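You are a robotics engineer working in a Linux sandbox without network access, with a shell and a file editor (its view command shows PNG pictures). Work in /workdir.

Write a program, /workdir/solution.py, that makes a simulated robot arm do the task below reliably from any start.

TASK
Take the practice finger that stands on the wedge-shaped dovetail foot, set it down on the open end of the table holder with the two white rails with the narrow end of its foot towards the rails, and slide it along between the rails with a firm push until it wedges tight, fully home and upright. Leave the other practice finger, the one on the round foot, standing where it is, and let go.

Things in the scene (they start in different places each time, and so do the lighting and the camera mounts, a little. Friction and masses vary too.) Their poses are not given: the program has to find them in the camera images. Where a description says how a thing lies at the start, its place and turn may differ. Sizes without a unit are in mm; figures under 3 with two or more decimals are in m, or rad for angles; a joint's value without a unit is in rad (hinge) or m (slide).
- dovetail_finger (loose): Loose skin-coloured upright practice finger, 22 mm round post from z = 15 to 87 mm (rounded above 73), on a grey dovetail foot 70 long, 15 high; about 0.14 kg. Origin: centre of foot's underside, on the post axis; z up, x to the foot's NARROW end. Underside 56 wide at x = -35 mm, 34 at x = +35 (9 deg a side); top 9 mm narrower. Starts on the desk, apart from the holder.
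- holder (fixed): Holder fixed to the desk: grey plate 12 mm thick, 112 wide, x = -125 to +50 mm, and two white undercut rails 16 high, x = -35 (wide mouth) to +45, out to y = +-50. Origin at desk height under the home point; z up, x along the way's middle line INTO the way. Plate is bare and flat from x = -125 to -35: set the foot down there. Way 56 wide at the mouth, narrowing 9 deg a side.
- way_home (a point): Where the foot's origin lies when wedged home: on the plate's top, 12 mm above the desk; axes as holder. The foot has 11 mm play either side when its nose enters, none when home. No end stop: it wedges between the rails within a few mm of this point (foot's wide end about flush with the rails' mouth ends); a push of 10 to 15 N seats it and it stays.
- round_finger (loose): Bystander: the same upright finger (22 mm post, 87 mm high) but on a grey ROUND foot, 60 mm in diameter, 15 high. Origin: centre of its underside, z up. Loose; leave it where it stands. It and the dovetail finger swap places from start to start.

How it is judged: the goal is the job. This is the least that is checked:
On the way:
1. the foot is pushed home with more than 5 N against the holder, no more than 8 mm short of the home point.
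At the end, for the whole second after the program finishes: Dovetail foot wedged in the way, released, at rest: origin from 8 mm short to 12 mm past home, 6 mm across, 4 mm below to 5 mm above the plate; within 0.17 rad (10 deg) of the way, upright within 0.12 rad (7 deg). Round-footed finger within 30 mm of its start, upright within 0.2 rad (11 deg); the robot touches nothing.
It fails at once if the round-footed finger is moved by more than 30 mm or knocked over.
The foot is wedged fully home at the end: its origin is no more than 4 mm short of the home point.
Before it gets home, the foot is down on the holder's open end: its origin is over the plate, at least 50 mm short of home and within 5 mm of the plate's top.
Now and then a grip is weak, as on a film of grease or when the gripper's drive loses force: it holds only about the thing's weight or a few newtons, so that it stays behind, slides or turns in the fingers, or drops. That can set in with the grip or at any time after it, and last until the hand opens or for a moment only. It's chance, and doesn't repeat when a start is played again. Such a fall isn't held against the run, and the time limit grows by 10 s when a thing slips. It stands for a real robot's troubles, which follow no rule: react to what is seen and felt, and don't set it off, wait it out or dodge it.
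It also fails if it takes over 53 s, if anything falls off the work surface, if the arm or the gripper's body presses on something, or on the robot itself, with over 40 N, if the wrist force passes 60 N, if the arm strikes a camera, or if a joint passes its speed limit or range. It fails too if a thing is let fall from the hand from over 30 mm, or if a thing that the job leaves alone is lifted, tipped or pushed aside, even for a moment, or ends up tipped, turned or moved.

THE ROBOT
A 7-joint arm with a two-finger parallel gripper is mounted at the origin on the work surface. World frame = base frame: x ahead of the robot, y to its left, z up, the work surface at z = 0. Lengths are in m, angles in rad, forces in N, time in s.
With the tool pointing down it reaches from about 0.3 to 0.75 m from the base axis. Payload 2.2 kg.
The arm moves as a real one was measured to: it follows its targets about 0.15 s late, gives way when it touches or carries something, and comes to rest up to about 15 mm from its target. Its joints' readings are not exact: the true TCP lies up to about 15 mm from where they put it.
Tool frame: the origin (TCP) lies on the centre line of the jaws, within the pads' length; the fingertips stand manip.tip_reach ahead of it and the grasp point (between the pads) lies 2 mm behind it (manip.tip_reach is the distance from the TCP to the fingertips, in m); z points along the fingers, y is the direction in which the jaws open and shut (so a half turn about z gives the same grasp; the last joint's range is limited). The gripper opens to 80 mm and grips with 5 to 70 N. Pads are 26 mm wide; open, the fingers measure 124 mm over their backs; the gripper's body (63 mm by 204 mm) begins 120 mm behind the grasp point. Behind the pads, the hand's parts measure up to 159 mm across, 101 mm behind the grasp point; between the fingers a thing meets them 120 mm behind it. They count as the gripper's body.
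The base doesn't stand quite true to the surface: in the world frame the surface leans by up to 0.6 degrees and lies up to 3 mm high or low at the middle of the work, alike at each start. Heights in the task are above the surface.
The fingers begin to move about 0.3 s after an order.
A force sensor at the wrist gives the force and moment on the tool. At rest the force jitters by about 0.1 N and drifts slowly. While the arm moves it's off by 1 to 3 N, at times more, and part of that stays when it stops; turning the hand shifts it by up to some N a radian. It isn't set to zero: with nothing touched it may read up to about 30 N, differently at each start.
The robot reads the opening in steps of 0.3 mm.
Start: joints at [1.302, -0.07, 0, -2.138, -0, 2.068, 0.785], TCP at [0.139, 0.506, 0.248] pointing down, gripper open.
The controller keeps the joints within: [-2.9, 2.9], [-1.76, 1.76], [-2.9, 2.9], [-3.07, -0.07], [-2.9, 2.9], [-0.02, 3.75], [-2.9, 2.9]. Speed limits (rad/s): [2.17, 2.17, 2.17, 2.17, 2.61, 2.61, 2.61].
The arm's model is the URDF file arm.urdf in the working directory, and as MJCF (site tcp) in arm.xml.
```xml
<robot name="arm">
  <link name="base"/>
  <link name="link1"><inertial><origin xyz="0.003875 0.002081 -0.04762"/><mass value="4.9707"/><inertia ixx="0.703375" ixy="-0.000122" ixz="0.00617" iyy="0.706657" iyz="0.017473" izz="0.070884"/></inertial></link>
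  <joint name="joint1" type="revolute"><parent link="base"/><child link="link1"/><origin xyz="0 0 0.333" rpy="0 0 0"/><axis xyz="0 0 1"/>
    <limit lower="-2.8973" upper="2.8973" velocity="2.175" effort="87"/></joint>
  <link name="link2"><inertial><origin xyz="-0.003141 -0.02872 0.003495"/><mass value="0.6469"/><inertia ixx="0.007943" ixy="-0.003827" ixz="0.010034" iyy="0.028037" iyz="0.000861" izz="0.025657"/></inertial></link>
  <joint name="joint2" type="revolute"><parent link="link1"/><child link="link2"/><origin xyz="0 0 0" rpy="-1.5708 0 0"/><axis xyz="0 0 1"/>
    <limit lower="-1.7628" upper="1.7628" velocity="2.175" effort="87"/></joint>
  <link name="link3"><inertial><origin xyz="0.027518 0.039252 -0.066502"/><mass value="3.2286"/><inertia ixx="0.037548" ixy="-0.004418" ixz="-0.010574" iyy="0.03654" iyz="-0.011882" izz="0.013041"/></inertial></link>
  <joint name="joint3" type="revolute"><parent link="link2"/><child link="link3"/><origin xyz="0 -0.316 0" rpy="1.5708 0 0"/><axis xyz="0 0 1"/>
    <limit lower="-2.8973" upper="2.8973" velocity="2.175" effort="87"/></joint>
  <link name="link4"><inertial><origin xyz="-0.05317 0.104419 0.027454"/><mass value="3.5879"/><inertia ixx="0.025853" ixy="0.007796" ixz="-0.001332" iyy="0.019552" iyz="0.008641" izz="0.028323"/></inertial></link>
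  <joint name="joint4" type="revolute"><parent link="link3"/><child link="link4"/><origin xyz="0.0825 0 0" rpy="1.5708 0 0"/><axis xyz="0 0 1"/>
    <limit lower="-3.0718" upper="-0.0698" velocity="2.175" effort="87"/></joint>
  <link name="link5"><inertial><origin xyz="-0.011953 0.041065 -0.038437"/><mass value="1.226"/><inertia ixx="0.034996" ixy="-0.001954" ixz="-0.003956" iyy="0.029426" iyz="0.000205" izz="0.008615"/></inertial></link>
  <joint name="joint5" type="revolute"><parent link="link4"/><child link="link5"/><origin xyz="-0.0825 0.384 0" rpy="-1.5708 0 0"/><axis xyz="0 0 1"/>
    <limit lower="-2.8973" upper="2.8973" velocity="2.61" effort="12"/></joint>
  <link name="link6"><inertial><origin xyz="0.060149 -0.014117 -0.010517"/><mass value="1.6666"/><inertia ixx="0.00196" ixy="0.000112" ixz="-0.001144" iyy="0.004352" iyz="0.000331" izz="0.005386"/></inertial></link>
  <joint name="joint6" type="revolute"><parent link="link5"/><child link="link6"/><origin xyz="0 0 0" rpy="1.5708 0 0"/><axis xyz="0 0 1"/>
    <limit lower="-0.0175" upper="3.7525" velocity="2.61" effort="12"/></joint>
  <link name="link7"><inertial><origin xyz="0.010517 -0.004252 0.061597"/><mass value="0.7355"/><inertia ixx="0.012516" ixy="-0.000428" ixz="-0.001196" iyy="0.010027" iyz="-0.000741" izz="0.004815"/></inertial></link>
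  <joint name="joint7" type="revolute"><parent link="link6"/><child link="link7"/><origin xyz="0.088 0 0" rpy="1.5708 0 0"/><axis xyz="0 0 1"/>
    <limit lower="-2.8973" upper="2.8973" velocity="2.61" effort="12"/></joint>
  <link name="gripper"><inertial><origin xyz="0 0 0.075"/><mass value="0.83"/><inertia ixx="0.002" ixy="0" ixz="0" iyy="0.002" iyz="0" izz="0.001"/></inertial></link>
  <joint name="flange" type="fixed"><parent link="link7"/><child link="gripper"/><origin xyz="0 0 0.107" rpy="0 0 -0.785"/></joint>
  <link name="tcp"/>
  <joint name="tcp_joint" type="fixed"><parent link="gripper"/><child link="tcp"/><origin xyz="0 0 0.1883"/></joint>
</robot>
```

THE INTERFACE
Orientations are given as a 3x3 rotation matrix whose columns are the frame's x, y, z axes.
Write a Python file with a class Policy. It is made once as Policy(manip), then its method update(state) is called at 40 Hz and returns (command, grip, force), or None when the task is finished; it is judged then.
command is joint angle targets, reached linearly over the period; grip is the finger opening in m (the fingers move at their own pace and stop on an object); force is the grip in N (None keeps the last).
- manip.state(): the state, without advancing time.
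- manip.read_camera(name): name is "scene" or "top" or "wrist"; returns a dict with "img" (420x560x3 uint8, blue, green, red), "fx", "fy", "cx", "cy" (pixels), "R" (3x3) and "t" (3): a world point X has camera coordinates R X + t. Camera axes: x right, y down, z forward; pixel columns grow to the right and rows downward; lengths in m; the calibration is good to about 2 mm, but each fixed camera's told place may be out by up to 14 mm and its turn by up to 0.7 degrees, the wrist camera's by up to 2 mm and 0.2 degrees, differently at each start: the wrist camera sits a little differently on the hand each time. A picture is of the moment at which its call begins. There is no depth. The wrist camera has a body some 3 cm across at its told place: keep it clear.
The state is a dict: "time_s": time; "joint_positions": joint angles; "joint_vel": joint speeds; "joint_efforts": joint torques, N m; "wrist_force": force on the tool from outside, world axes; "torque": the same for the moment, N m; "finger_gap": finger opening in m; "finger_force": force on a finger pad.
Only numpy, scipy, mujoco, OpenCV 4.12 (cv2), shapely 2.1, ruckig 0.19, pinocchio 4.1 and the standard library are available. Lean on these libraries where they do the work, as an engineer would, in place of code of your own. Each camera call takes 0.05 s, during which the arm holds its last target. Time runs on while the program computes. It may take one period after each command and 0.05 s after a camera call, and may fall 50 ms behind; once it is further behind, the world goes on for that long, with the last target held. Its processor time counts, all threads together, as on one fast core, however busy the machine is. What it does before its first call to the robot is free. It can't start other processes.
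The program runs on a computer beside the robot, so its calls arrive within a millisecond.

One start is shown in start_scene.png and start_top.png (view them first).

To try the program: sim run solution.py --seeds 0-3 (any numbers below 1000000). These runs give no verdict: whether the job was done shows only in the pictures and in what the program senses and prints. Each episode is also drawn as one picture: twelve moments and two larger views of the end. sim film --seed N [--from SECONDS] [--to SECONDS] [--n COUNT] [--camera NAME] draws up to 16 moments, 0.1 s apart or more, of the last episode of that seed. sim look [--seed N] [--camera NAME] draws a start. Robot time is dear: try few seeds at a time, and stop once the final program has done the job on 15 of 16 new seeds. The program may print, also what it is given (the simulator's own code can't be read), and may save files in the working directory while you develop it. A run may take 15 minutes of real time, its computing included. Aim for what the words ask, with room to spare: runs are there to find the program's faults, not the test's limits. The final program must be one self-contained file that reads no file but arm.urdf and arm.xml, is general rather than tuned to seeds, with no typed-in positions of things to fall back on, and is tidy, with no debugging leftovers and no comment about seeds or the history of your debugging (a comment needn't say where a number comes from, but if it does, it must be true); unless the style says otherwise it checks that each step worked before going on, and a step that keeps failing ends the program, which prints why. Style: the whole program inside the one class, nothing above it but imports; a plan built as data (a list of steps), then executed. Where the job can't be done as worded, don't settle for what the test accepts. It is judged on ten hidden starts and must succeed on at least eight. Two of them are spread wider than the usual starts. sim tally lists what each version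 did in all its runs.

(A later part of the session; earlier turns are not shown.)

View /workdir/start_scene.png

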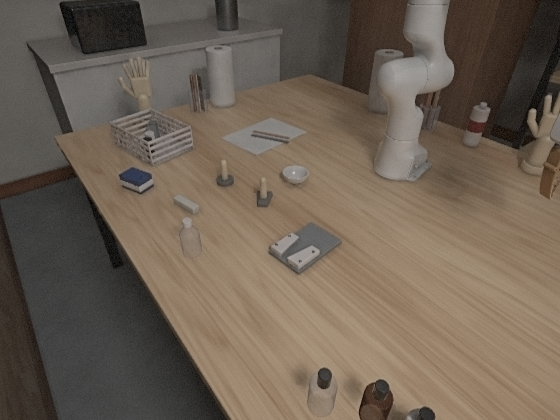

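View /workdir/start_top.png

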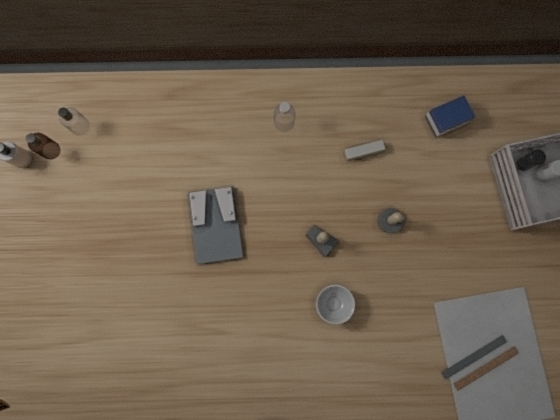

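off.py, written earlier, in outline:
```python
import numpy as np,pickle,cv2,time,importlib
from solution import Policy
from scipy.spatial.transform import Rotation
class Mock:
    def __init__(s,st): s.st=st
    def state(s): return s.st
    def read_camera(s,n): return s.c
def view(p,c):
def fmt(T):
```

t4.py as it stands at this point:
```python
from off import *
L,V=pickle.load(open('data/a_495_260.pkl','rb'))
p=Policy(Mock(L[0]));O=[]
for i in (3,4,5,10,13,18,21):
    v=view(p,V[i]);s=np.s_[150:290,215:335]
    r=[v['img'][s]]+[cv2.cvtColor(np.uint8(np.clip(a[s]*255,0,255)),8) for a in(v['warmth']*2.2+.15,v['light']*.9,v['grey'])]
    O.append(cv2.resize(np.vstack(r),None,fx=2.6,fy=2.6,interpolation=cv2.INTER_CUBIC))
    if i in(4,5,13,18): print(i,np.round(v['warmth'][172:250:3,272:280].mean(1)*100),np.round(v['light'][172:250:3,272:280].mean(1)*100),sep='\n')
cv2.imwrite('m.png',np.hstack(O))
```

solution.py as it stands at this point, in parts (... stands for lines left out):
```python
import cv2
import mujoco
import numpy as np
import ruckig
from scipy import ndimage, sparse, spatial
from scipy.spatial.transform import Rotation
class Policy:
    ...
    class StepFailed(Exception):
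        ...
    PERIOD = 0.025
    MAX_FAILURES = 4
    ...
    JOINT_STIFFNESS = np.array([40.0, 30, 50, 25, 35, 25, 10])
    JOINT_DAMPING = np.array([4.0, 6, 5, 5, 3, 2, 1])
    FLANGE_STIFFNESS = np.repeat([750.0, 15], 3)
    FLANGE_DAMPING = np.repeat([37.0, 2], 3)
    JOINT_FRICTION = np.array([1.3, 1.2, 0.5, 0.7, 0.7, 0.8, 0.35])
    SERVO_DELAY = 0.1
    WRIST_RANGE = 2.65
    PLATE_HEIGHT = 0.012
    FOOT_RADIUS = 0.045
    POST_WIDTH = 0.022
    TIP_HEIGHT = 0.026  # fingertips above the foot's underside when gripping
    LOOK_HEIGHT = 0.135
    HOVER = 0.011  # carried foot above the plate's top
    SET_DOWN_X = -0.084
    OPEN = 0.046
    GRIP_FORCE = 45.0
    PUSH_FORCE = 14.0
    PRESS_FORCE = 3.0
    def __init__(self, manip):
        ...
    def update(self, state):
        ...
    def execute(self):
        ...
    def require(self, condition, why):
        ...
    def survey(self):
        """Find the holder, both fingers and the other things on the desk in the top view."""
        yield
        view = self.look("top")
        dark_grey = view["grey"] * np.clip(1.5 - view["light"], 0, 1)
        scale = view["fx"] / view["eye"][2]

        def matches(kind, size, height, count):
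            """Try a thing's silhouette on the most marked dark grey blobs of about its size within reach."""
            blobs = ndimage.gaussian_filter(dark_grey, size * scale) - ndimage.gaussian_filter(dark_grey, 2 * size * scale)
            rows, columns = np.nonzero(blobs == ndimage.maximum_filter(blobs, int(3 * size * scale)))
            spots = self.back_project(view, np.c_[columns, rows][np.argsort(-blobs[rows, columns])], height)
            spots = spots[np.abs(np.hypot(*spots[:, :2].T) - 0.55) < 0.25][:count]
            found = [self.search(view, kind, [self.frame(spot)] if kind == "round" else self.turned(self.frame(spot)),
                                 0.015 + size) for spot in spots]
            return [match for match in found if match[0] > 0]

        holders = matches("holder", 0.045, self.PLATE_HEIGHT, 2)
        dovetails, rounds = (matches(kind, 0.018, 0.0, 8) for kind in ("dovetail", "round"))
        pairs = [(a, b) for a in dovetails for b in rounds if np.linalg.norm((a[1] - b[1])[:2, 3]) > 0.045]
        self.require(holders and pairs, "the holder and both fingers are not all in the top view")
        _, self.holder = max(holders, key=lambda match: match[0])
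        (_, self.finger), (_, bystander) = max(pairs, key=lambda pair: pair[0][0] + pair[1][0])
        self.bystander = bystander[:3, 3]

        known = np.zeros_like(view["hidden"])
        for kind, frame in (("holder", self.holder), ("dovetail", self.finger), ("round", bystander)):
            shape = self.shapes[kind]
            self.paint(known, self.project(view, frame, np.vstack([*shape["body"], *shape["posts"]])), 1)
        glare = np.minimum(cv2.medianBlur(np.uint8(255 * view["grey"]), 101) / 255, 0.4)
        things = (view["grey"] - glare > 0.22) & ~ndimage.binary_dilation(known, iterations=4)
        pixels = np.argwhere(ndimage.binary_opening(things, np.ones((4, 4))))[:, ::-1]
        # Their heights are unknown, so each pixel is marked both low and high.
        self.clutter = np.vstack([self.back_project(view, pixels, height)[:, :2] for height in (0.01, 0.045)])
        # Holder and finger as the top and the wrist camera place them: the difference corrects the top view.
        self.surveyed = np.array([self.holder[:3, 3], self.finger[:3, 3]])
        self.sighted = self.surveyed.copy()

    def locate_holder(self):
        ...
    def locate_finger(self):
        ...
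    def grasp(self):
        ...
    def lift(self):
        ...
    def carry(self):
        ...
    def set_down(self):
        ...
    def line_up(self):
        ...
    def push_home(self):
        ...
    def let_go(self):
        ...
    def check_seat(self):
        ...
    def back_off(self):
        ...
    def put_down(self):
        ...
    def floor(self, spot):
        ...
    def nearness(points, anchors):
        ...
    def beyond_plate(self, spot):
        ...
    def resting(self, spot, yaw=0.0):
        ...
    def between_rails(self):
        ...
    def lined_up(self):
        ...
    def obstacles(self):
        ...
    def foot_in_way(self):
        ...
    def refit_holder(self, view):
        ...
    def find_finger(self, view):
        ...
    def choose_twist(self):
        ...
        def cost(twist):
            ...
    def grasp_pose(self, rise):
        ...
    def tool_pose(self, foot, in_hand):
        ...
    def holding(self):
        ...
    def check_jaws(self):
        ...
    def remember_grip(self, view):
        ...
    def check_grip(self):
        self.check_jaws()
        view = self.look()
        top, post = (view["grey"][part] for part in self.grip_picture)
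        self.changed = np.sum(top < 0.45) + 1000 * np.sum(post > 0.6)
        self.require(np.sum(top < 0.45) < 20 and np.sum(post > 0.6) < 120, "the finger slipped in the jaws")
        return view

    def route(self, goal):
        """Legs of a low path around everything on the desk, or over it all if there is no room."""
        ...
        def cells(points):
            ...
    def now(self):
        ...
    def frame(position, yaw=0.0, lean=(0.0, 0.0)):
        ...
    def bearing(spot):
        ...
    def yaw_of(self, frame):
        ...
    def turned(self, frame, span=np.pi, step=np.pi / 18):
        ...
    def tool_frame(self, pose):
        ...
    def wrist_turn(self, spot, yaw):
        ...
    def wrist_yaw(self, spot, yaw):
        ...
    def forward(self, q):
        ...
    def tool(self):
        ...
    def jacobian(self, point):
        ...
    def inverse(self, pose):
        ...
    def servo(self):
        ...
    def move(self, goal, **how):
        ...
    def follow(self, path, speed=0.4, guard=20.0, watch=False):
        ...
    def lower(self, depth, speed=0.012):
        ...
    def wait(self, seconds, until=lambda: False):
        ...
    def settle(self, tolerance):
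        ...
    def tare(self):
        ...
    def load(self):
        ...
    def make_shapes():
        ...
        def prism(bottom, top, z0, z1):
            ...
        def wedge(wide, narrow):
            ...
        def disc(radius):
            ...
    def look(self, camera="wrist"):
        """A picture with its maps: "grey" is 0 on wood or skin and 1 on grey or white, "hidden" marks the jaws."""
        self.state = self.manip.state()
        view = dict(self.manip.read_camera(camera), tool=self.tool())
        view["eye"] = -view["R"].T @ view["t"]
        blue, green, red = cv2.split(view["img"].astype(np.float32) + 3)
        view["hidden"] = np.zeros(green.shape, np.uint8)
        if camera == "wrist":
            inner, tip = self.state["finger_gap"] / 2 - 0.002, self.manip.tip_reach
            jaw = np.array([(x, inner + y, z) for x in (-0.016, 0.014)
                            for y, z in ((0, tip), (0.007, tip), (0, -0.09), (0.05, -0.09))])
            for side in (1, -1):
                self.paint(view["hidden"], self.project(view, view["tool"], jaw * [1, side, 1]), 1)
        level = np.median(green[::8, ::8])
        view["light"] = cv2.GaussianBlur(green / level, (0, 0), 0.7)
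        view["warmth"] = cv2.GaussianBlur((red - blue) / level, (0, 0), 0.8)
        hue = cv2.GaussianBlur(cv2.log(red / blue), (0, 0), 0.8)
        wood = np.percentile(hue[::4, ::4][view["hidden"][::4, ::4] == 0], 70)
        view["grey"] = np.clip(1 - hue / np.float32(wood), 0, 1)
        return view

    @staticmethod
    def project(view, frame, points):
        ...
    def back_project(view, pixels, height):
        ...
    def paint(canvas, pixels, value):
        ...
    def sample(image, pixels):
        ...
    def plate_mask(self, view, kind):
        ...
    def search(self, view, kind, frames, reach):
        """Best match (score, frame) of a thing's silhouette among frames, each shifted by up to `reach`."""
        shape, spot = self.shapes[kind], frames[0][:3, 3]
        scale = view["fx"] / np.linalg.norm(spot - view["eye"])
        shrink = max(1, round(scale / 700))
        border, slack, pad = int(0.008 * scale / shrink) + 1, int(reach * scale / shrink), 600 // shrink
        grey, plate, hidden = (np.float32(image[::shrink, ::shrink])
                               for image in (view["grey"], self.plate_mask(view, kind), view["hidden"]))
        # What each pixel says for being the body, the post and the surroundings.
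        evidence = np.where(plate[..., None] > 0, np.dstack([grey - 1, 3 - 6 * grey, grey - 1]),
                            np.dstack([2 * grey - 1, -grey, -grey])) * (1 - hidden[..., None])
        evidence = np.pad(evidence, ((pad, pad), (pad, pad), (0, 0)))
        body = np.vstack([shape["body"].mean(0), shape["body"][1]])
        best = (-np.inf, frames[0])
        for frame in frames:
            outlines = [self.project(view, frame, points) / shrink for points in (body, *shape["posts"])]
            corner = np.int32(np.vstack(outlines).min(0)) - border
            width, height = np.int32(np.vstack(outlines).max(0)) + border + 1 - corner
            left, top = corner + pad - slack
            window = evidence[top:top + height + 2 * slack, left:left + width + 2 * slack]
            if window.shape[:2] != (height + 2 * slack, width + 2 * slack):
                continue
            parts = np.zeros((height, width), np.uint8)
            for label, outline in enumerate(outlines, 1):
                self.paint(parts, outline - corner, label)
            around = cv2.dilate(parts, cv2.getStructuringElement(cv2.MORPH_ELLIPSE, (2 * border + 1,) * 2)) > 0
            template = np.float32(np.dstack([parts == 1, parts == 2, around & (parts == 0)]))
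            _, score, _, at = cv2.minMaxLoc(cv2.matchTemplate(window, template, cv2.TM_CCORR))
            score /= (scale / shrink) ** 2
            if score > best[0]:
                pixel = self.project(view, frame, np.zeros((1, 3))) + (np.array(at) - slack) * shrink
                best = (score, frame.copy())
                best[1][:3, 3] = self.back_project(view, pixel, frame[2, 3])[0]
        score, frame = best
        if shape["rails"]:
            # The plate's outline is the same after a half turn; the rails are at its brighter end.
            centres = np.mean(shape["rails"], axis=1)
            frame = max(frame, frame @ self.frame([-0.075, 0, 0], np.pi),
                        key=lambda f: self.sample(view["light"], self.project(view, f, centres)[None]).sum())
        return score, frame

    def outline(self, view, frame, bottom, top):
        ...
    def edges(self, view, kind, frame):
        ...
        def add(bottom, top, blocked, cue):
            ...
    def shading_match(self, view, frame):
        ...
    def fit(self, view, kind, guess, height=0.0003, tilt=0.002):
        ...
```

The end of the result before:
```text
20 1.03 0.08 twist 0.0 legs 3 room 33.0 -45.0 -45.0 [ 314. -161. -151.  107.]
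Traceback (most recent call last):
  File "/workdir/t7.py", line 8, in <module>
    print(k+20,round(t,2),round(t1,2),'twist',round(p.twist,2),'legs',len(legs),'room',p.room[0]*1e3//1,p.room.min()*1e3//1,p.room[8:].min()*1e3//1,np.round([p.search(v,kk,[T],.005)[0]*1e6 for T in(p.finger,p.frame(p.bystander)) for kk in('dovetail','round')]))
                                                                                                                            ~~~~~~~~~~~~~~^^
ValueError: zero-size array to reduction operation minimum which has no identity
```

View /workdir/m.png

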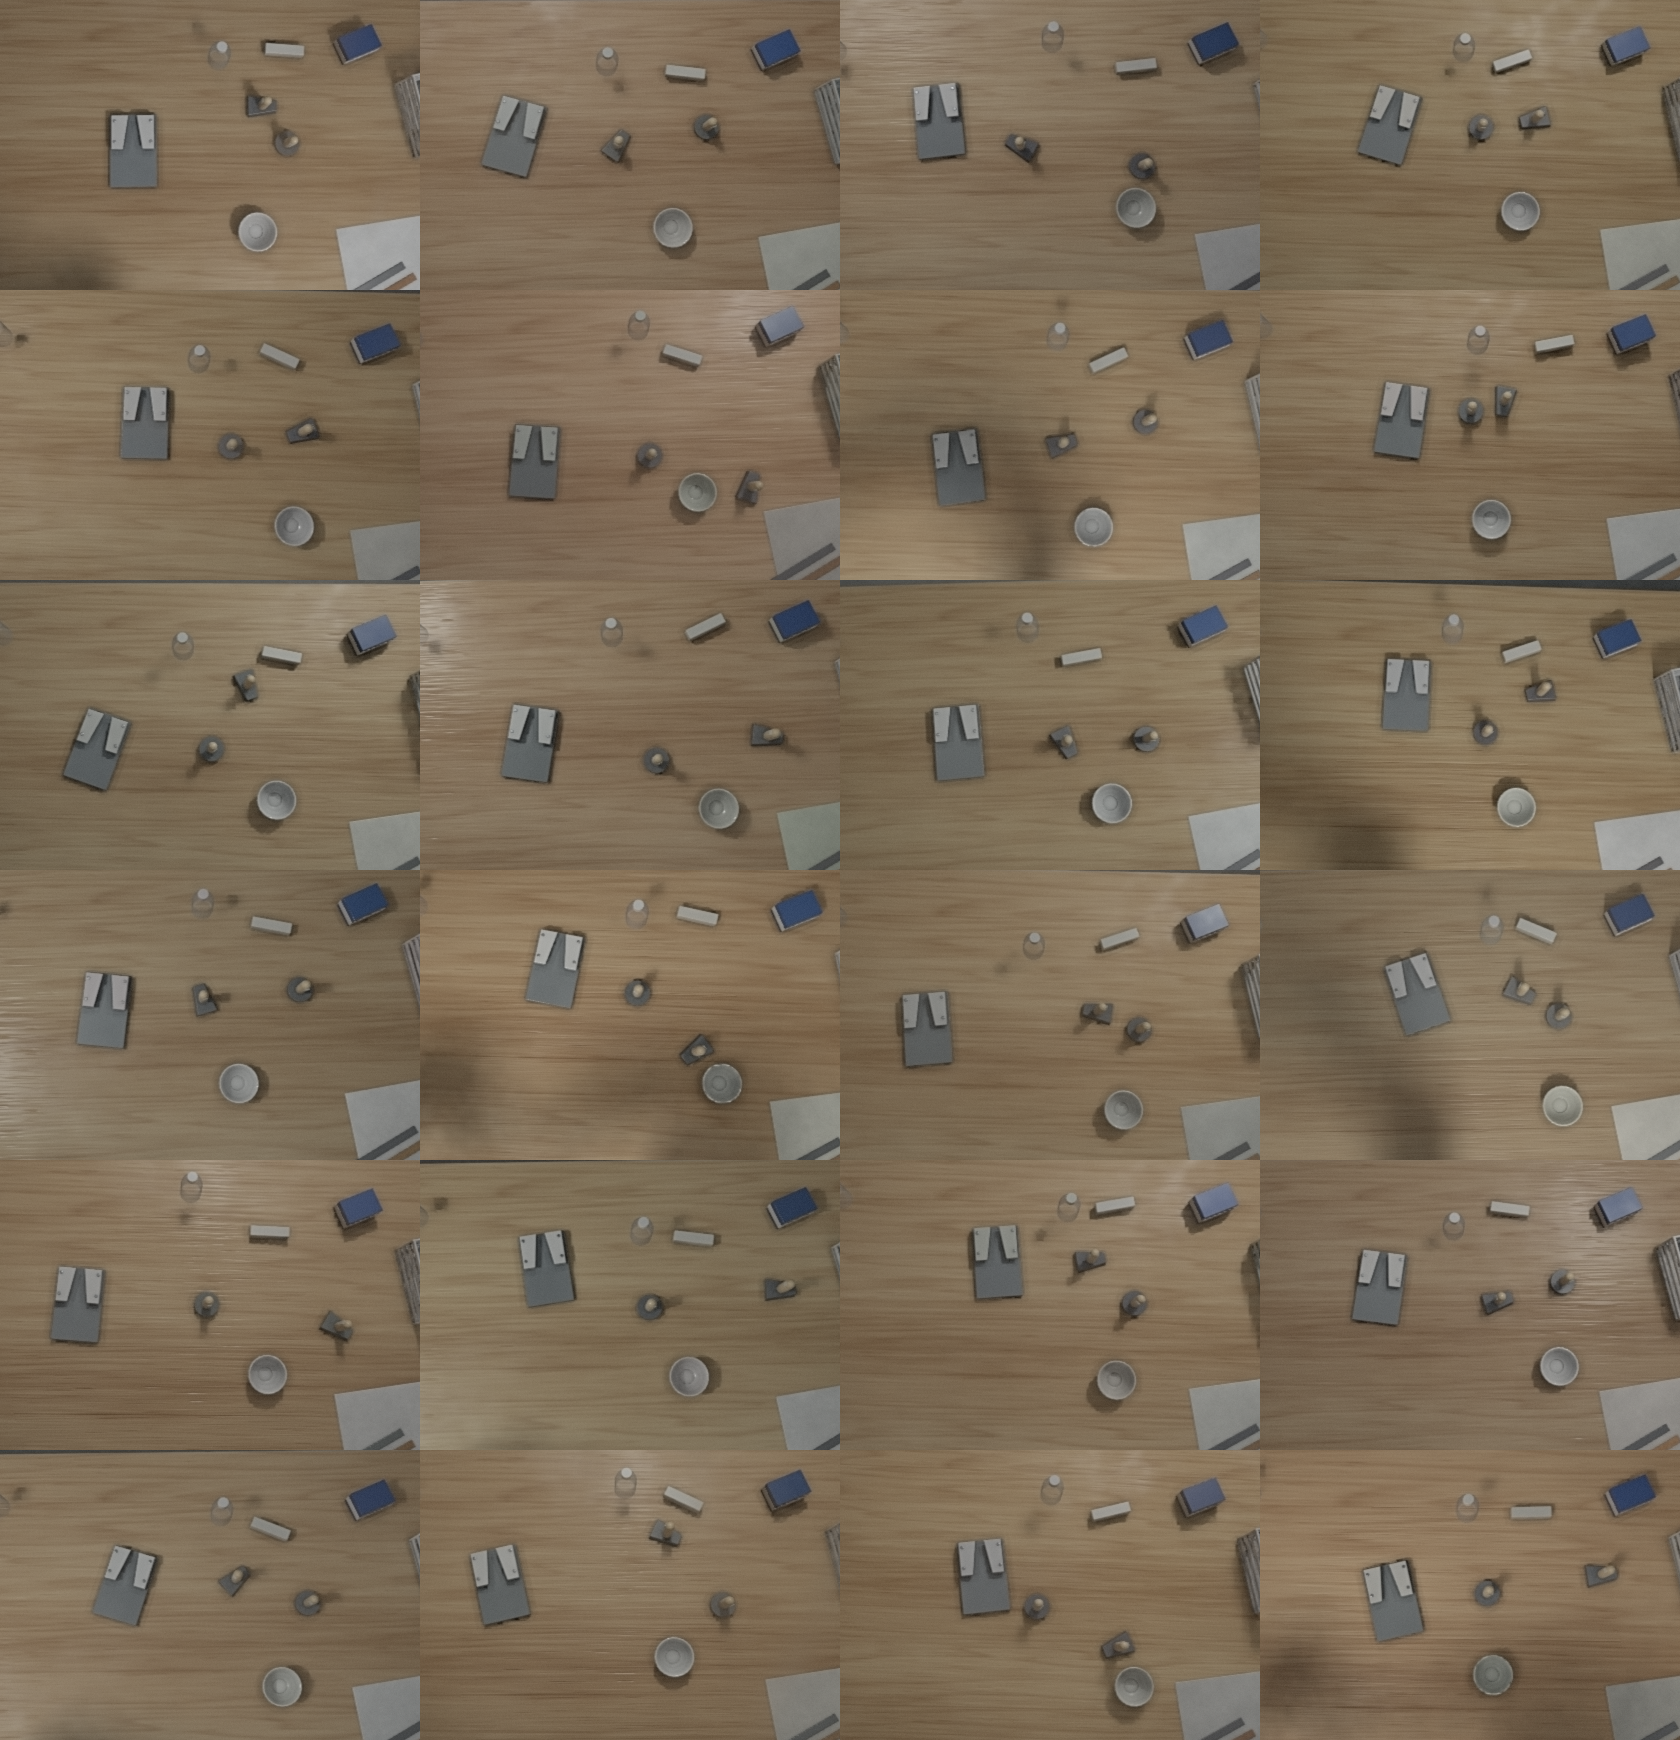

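```bash
cd /workdir; python - <<'E'
s=open('solution.py').read()
def rep(a,b):
    global s
    assert s.count(a)>=1,a
    s=s.replace(a,b)
rep('''np.dstack([2 * grey - 1, -grey, -grey]))''','''np.dstack([2 * grey - 1, 1 - 3 * grey, 0.15 - grey]))''')
rep('''        dovetails, rounds = (matches(kind, 0.018, 0.0, 8) for kind in ("dovetail", "round"))
''','''        self.require(holders, "the holder is not in the top view")
        _, self.holder = max(holders, key=lambda match: match[0])
        dovetails, rounds = ([match for match in matches(kind, 0.018, 0.0, 8) if self.beyond_plate(match[1][:3, 3]).any()]
                             for kind in ("dovetail", "round"))
''')
rep('''        self.require(holders and pairs, "the holder and both fingers are not all in the top view")
        _, self.holder = max(holders, key=lambda match: match[0])
''','''        self.require(pairs, "the two fingers are not both in the top view")
''')
open('solution.py','w').write(s)
E
cat > t8.py <<'E'
from off import *
L,V=pickle.load(open('data/a_495_260.pkl','rb'))
F=[l.split()[-1] for l in open('looks.txt')]+[f'pics/look_{i}.png' for i in range(1,9)]
for k,f in enumerate(F):
    c=dict(V[0],img=cv2.imread(f));p=Policy(Mock(L[0]));p.manip.c=c;R=[];o=p.search
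    def s(v,kind,*a):
        r=o(v,kind,*a);R.append((kind,r[0]*1e6,r[1]));return r
    p.search=s;list(p.survey())
    def lab(T): return 'H' if not p.beyond_plate(T[:3,3]).any() else 'D' if np.linalg.norm(T[:2,3]-p.finger[:2,3])<.02 else 'R' if np.linalg.norm(T[:2,3]-p.bystander[:2])<.02 else 'x'
    print(k+20,*[kind[0]+': '+' '.join(f'{lab(r[2])}{r[1]:.0f}' for r in R if r[0]==kind)+' |' for kind in('holder','dovetail','round')])
E
python t8.py
```

```text
20 h: H18233 x-10672 | d: D966 x486 H-253 x384 R-103 x-591 x-127 x-2214 | r: D425 x-1 H-273 x-230 R73 x-979 x-441 x-2752 |
21 h: x17377 H17442 | d: R484 x146 x341 x-275 x-761 H-261 x-189 D791 | r: R818 x-458 x-411 x-424 x-1214 H-707 x-465 D104 |
22 h: x17862 H21900 | d: D1153 R566 x114 x-305 x-302 x-206 x271 x651 | r: D180 R971 x-593 x-633 x-925 x-383 x-83 x39 |
23 h: H16391 x15962 | d: R-90 x68 x483 x55 H-342 D502 x148 H-733 | r: R482 x-501 x-142 x-507 H-598 D-180 x-184 H-834 |
24 h: x17309 H17841 | d: D530 x186 x-211 x-528 x324 x-215 x208 H-273 | r: D-281 x-524 R416 x-614 x-7 x-304 x-273 H-826 |
25 h: H15966 x14102 | d: D790 R-212 H-282 x388 H-216 x-204 x-151 x-550 | r: D359 R317 H-393 x-171 H-416 x-640 x-701 x-814 |
26 h: H17264 x-5633 | d: x317 D609 H-158 R474 x239 x-49 x-607 x-164 | r: x-121 D-39 H-336 R630 x-225 x-291 x-966 x-699 |
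27 h: H16546 x-5514 | d: R143 x-54 D463 x155 x69 x306 H-607 H-341 | r: R696 x-85 D-128 x-533 x-284 x-239 H-765 H-367 |
28 h: x18273 H18666 | d: R189 x193 x107 D1037 x-134 x94 x721 x-595 | r: R1040 x-411 x-567 D373 x-463 x-463 x147 x-824 |
29 h: H18403 x16521 | d: D976 R17 H-241 x186 x-330 H-320 x-119 x406 | r: D100 R918 H-569 x-410 x-735 H-494 x-658 x-41 |
30 h: H17634 x-3629 | d: R514 D1002 H81 x180 x370 H-295 x-146 x-448 | r: R1051 D40 H-183 x-450 H-139 H-369 x-754 x-1054 |
31 h: x16845 H20636 | d: R-181 x487 D559 H-520 x180 x-552 x-263 x-144 | r: R293 x90 D92 H-1060 x-276 x-648 x-802 x-402 |
32 h: x17656 H21500 | d: R794 D890 x264 x192 x-341 x80 x-503 x570 | r: R1112 D117 x-98 x-526 x-779 x-44 x-570 x14 |
33 h: H17448 x-2815 | d: R71 x295 x108 D663 x-349 x457 x373 H-614 | r: R668 x-270 x-489 D-246 x-758 x5 x-29 H-780 |
34 h: x16352 H17748 | d: x-127 D764 x108 x-585 R40 x-261 x388 H-660 | r: x-590 D168 x-172 x-630 R412 x-812 x-173 H-1033 |
35 h: H17298 x14691 | d: x365 x-44 R149 D835 x-158 x-264 x46 x-152 | r: x-8 H-542 R452 D258 x-714 H-629 x-491 x-535 |
36 h: x17488 H19698 | d: x-67 D981 R-168 x87 x104 x-635 x675 x627 | r: x-474 D344 R299 x-622 x-203 x-792 x16 x23 |
37 h: H17822 x-6768 | d: D1080 R121 x742 x-426 x55 x155 H-522 x-375 | r: D390 R865 x75 x-506 x-650 x-264 H-605 x-1010 |
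38 h: x16114 H18710 | d: R131 D742 x435 x-170 x-38 x94 x-508 x-558 | r: R558 D106 x3 x-651 x-654 x-353 x-654 x-970 |
39 h: H17396 x16030 | d: D829 R347 x271 x272 x652 H-500 x-100 x233 | r: D68 R811 x-385 x-139 x46 H-560 x-568 x-329 |
40 h: x17360 H22285 | d: R513 D372 x66 x271 x-409 x-491 x327 x-377 | r: R712 D-345 x-664 x-150 x-501 x-563 x-126 x-1000 |
41 h: H17791 x14795 | d: x33 x541 D677 x-177 H-721 H-923 R-21 x634 | r: x-547 x81 D74 x-458 H-803 H-1220 R267 x13 |
42 h: x16491 H18606 | d: R-192 x-188 x-90 x264 x233 D347 x-389 x-578 | r: R388 x-557 x-742 x-62 x-266 D-262 x-398 H-980 |
43 h: H16834 x15967 | d: D910 x158 R71 x-169 x215 H-279 x167 x-215 | r: D270 x-487 R709 x-173 x-159 H-309 H-357 x-713 |
44 h: x17706 H18919 | d: R-4 D1198 x557 x643 x-439 x106 x-38 H-302 | r: R583 D367 x45 x76 x-540 x-534 x-545 H-770 |
45 h: x17669 H19579 | d: D1112 R-124 x-122 x517 x18 x-727 x482 x-387 | r: D540 R437 x-182 x25 x-622 x-1020 x23 x-832 |
46 h: x17188 H20918 | d: D542 R14 x-279 x-218 x95 x277 x-64 x-422 | r: x-398 R779 x-196 x-456 x-630 x-186 x-247 x-850 |
47 h: x17470 H20911 | d: x404 x-669 D868 R5 x788 H-503 x-44 x-212 | r: x22 x-1116 D239 R626 x28 H-1056 x-735 x-238 |
48 h: H19265 x17052 | d: R329 x297 x629 x269 x-392 x-175 H-990 D915 | r: R717 x-20 x-124 x-371 x-466 x-590 H-1208 D221 |
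49 h: H17378 x-13549 | d: x794 x220 R447 D917 H-726 x55 x-164 x-165 | r: x185 x-146 R712 D163 H-781 x-480 x-668 x-599 |
50 h: x17737 H21924 | d: D1523 R158 x120 x-39 x-86 x298 x42 x95 | r: D861 R1082 x-343 x-718 x-372 x-299 x-52 x-325 |
51 h: H16997 x-3332 | d: R677 D739 x476 x471 H-568 x16 x-459 x-124 | r: R1092 D-75 x30 x-73 H-584 x-471 x-883 x-585 |
```

```bash
cd /workdir; python - <<'E'
s=open('solution.py').read()
def rep(a,b):
    global s
    assert s.count(a)>=1,a
    s=s.replace(a,b)
def block(a,b,new):
    global s
    i=s.index(a);j=s.index(b,i);s=s[:i]+new+s[j:]
block("        grey, plate, hidden = (np","        evidence = np.pad",'''        grey, dark, plate, hidden = (np.float32(image[::shrink, ::shrink]) for image in
                                     (view["grey"], view["dark grey"], self.plate_mask(view, kind), view["hidden"]))
        # What each pixel says for being the body, the post and the surroundings.
        evidence = np.where(plate[..., None] > 0, np.dstack([grey - 1, 0.7 - 1.4 * grey, 0.5 * grey - 0.5]),
                            np.dstack([2 * dark - 0.7, -0.5 * grey, -1.5 * grey])) * (1 - hidden[..., None])
''')
rep('''            _, score, _, at = cv2.minMaxLoc(cv2.matchTemplate(window, template, cv2.TM_CCORR))
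            score /= (scale / shrink) ** 2
''','''            template /= template.sum((0, 1)) + 1
            _, score, _, at = cv2.minMaxLoc(cv2.matchTemplate(window, template, cv2.TM_CCORR))
''')
rep('''        dark_grey = view["grey"] * np.clip(1.5 - view["light"], 0, 1)
''','')
rep("blobs = ndimage.gaussian_filter(dark_grey, size * scale) - ndimage.gaussian_filter(dark_grey, 2 * size * scale)",
    'blobs = np.subtract(*(cv2.GaussianBlur(view["dark grey"], (0, 0), k * size * scale) for k in (1, 2)))')
rep('''        return view

    @staticmethod
    def project''','''        view["dark grey"] = view["grey"] * np.clip(1.7 - view["light"], 0, 1)
        return view

    @staticmethod
    def project''')
rep("            found = [self.search","            return [self.search")
rep("                                 0.015 + size) for spot in spots]\n            return [match for match in found if match[0] > 0]\n","                                0.015 + size) for spot in spots]\n")
open('solution.py','w').write(s)
E
sed -i 's/\*1e6/*100/' t8.py t7.py; python t8.py
```

```text
20 h: H27 x-49 | d: D17 H-68 H-67 x-47 R-30 x-80 x-117 x-110 | r: D-9 H-87 H-75 x-64 R-14 x-90 x-145 x-123 |
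21 h: H9 x-39 | d: R-1 x-37 D-3 x-68 x-38 x-74 H-72 H-92 | r: R24 x-58 D-37 x-77 H-60 x-83 H-81 x-103 |
22 h: H16 x-20 | d: D38 R13 x-61 x-26 x-35 H-57 H-88 x-55 | r: D-9 R42 x-75 x-47 x-57 H-70 H-105 x-69 |
23 h: H26 x-37 | d: R-25 x-57 x-39 H-59 H-70 x-50 D-11 x-78 | r: R-2 x-71 x-60 H-69 H-84 x-73 D-40 x-89 |
24 h: H36 x-21 | d: x-70 R-19 D25 x-25 H-61 H-49 x-46 x-37 | r: x-83 R13 D-13 x-47 H-77 H-59 x-63 x-71 |
25 h: H46 x-38 | d: H-41 x-31 x-56 R-24 H-65 D12 x-47 x-83 | r: H-50 H-48 x-69 R1 H-76 D-8 x-66 x-95 |
26 h: H68 x-37 | d: D19 H-39 H-33 R-13 H-36 x-70 x-80 x-91 | r: D-15 x-57 H-43 R7 H-53 x-80 x-100 x-119 |
27 h: H23 x-37 | d: R-18 x-67 D2 x-52 x-48 H-62 H-80 H-75 | r: R8 x-80 D-27 x-74 x-64 H-73 H-94 H-90 |
28 h: H48 x-35 | d: R-11 x-56 x-43 x-30 x-48 H-74 D10 x-61 | r: R27 x-71 x-66 H-44 H-58 H-86 D-21 x-95 |
29 h: H32 x-33 | d: D30 R-10 x-66 x-27 H-75 H-53 x-48 x-36 | r: D-6 R31 x-76 x-50 H-94 H-64 H-62 x-69 |
30 h: H24 x-40 | d: R-12 x-63 D15 H-70 x-44 H-64 x-75 x-99 | r: R16 x-79 D-25 x-85 x-58 H-72 x-92 x-127 |
31 h: H20 x-72 | d: R-23 H-62 D5 x-58 H-79 x-73 x-85 x-97 | r: R-0 H-76 D-19 x-73 H-85 x-84 x-107 x-124 |
32 h: H19 x-32 | d: R14 D26 x-37 H-65 x-74 H-70 x-52 x-49 | r: R43 D-15 x-60 x-80 x-90 H-78 x-69 x-83 |
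33 h: H10 x-4 | d: R-9 x-43 x-35 D27 x-50 H-73 H-77 x-51 | r: R20 x-56 x-57 D-14 x-65 x-91 H-85 x-85 |
34 h: H38 x-44 | d: x-57 x-27 H-55 H-59 x-52 R-16 D-5 x-87 | r: x-69 H-43 H-63 H-74 x-73 R2 D-32 x-97 |
35 h: H14 x-75 | d: x-54 H-59 R-31 D-9 x-77 x-80 x-87 x-79 | r: x-71 x-76 R-13 D-36 x-90 x-98 x-115 x-84 |
36 h: H19 x-37 | d: x-59 D15 R-31 H-61 H-35 x-48 H-72 x-65 | r: x-71 D-12 R-10 H-68 H-54 x-69 x-87 x-95 |
37 h: H39 x-27 | d: R1 D35 x-70 H-48 x-43 H-52 x-36 x-46 | r: R37 D6 x-82 H-70 x-59 H-59 x-58 x-77 |
38 h: H32 x-45 | d: R-10 x-54 D7 H-52 x-48 x-48 H-61 x-59 | r: R11 x-67 D-22 H-69 H-65 x-71 H-73 x-93 |
39 h: H25 x-52 | d: D13 x-47 R-37 x-69 x-36 H-63 H-78 x-91 | r: D-24 x-68 R-18 x-77 x-57 H-73 H-93 x-99 |
40 h: H33 x-24 | d: R1 D4 x-33 x-64 H-58 x-73 x-48 x-45 | r: R25 D-30 x-54 H-77 H-67 x-85 x-62 x-79 |
41 h: H24 x-37 | d: x-65 x-35 H-64 H-64 x-44 R-27 D-16 x-55 | r: x-76 x-54 x-83 H-72 x-62 R-11 D-38 x-87 |
42 h: H24 x-39 | d: R-21 x-63 x-45 x-46 H-67 H-62 D-1 H-79 | r: R8 x-75 x-66 x-64 H-84 H-72 D-30 H-90 |
43 h: H22 x-7 | d: D20 R-15 x-56 x-20 x-65 H-64 x-51 x-76 | r: D-7 R14 x-71 x-37 x-79 H-71 x-70 x-82 |
44 h: H71 x-16 | d: R-5 D44 H-12 H-31 x-56 H-27 x-38 x-79 | r: R24 D3 H-32 H-39 x-70 H-49 x-56 x-93 |
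45 h: H31 x-14 | d: x-62 D40 R-14 H-56 x-29 H-61 x-48 x-40 | r: x-80 D11 R15 H-76 x-51 H-73 H-62 x-57 |
46 h: H52 x-13 | d: D27 R-4 x-57 H-32 H-36 H-68 x-29 x-40 | r: D-16 R33 x-67 H-49 H-50 H-84 x-51 x-56 |
47 h: H73 x-71 | d: H-29 R-22 H-3 D12 H-30 x-75 x-74 x-84 | r: H-38 R10 H-20 D-18 H-42 x-86 x-97 x-117 |
48 h: H23 x1 | d: R3 x-73 D19 H-60 x-31 H-71 x-41 x-41 | r: R30 x-87 D-15 H-79 x-53 H-78 H-60 x-74 |
49 h: H41 x-63 | d: D23 H-47 R-14 x-29 H-63 x-67 x-76 x-75 | r: D-9 x-64 R5 H-51 H-69 x-86 x-84 x-102 |
50 h: H32 x-32 | d: R-7 D46 x-54 x-36 x-43 H-51 H-84 x-72 | r: R34 D16 x-65 x-59 x-61 H-60 H-97 x-83 |
51 h: H43 x-46 | d: R-2 D9 x-33 x-73 H-53 H-40 x-58 x-107 | r: R24 D-27 x-51 x-84 H-61 H-64 x-59 x-130 |
```

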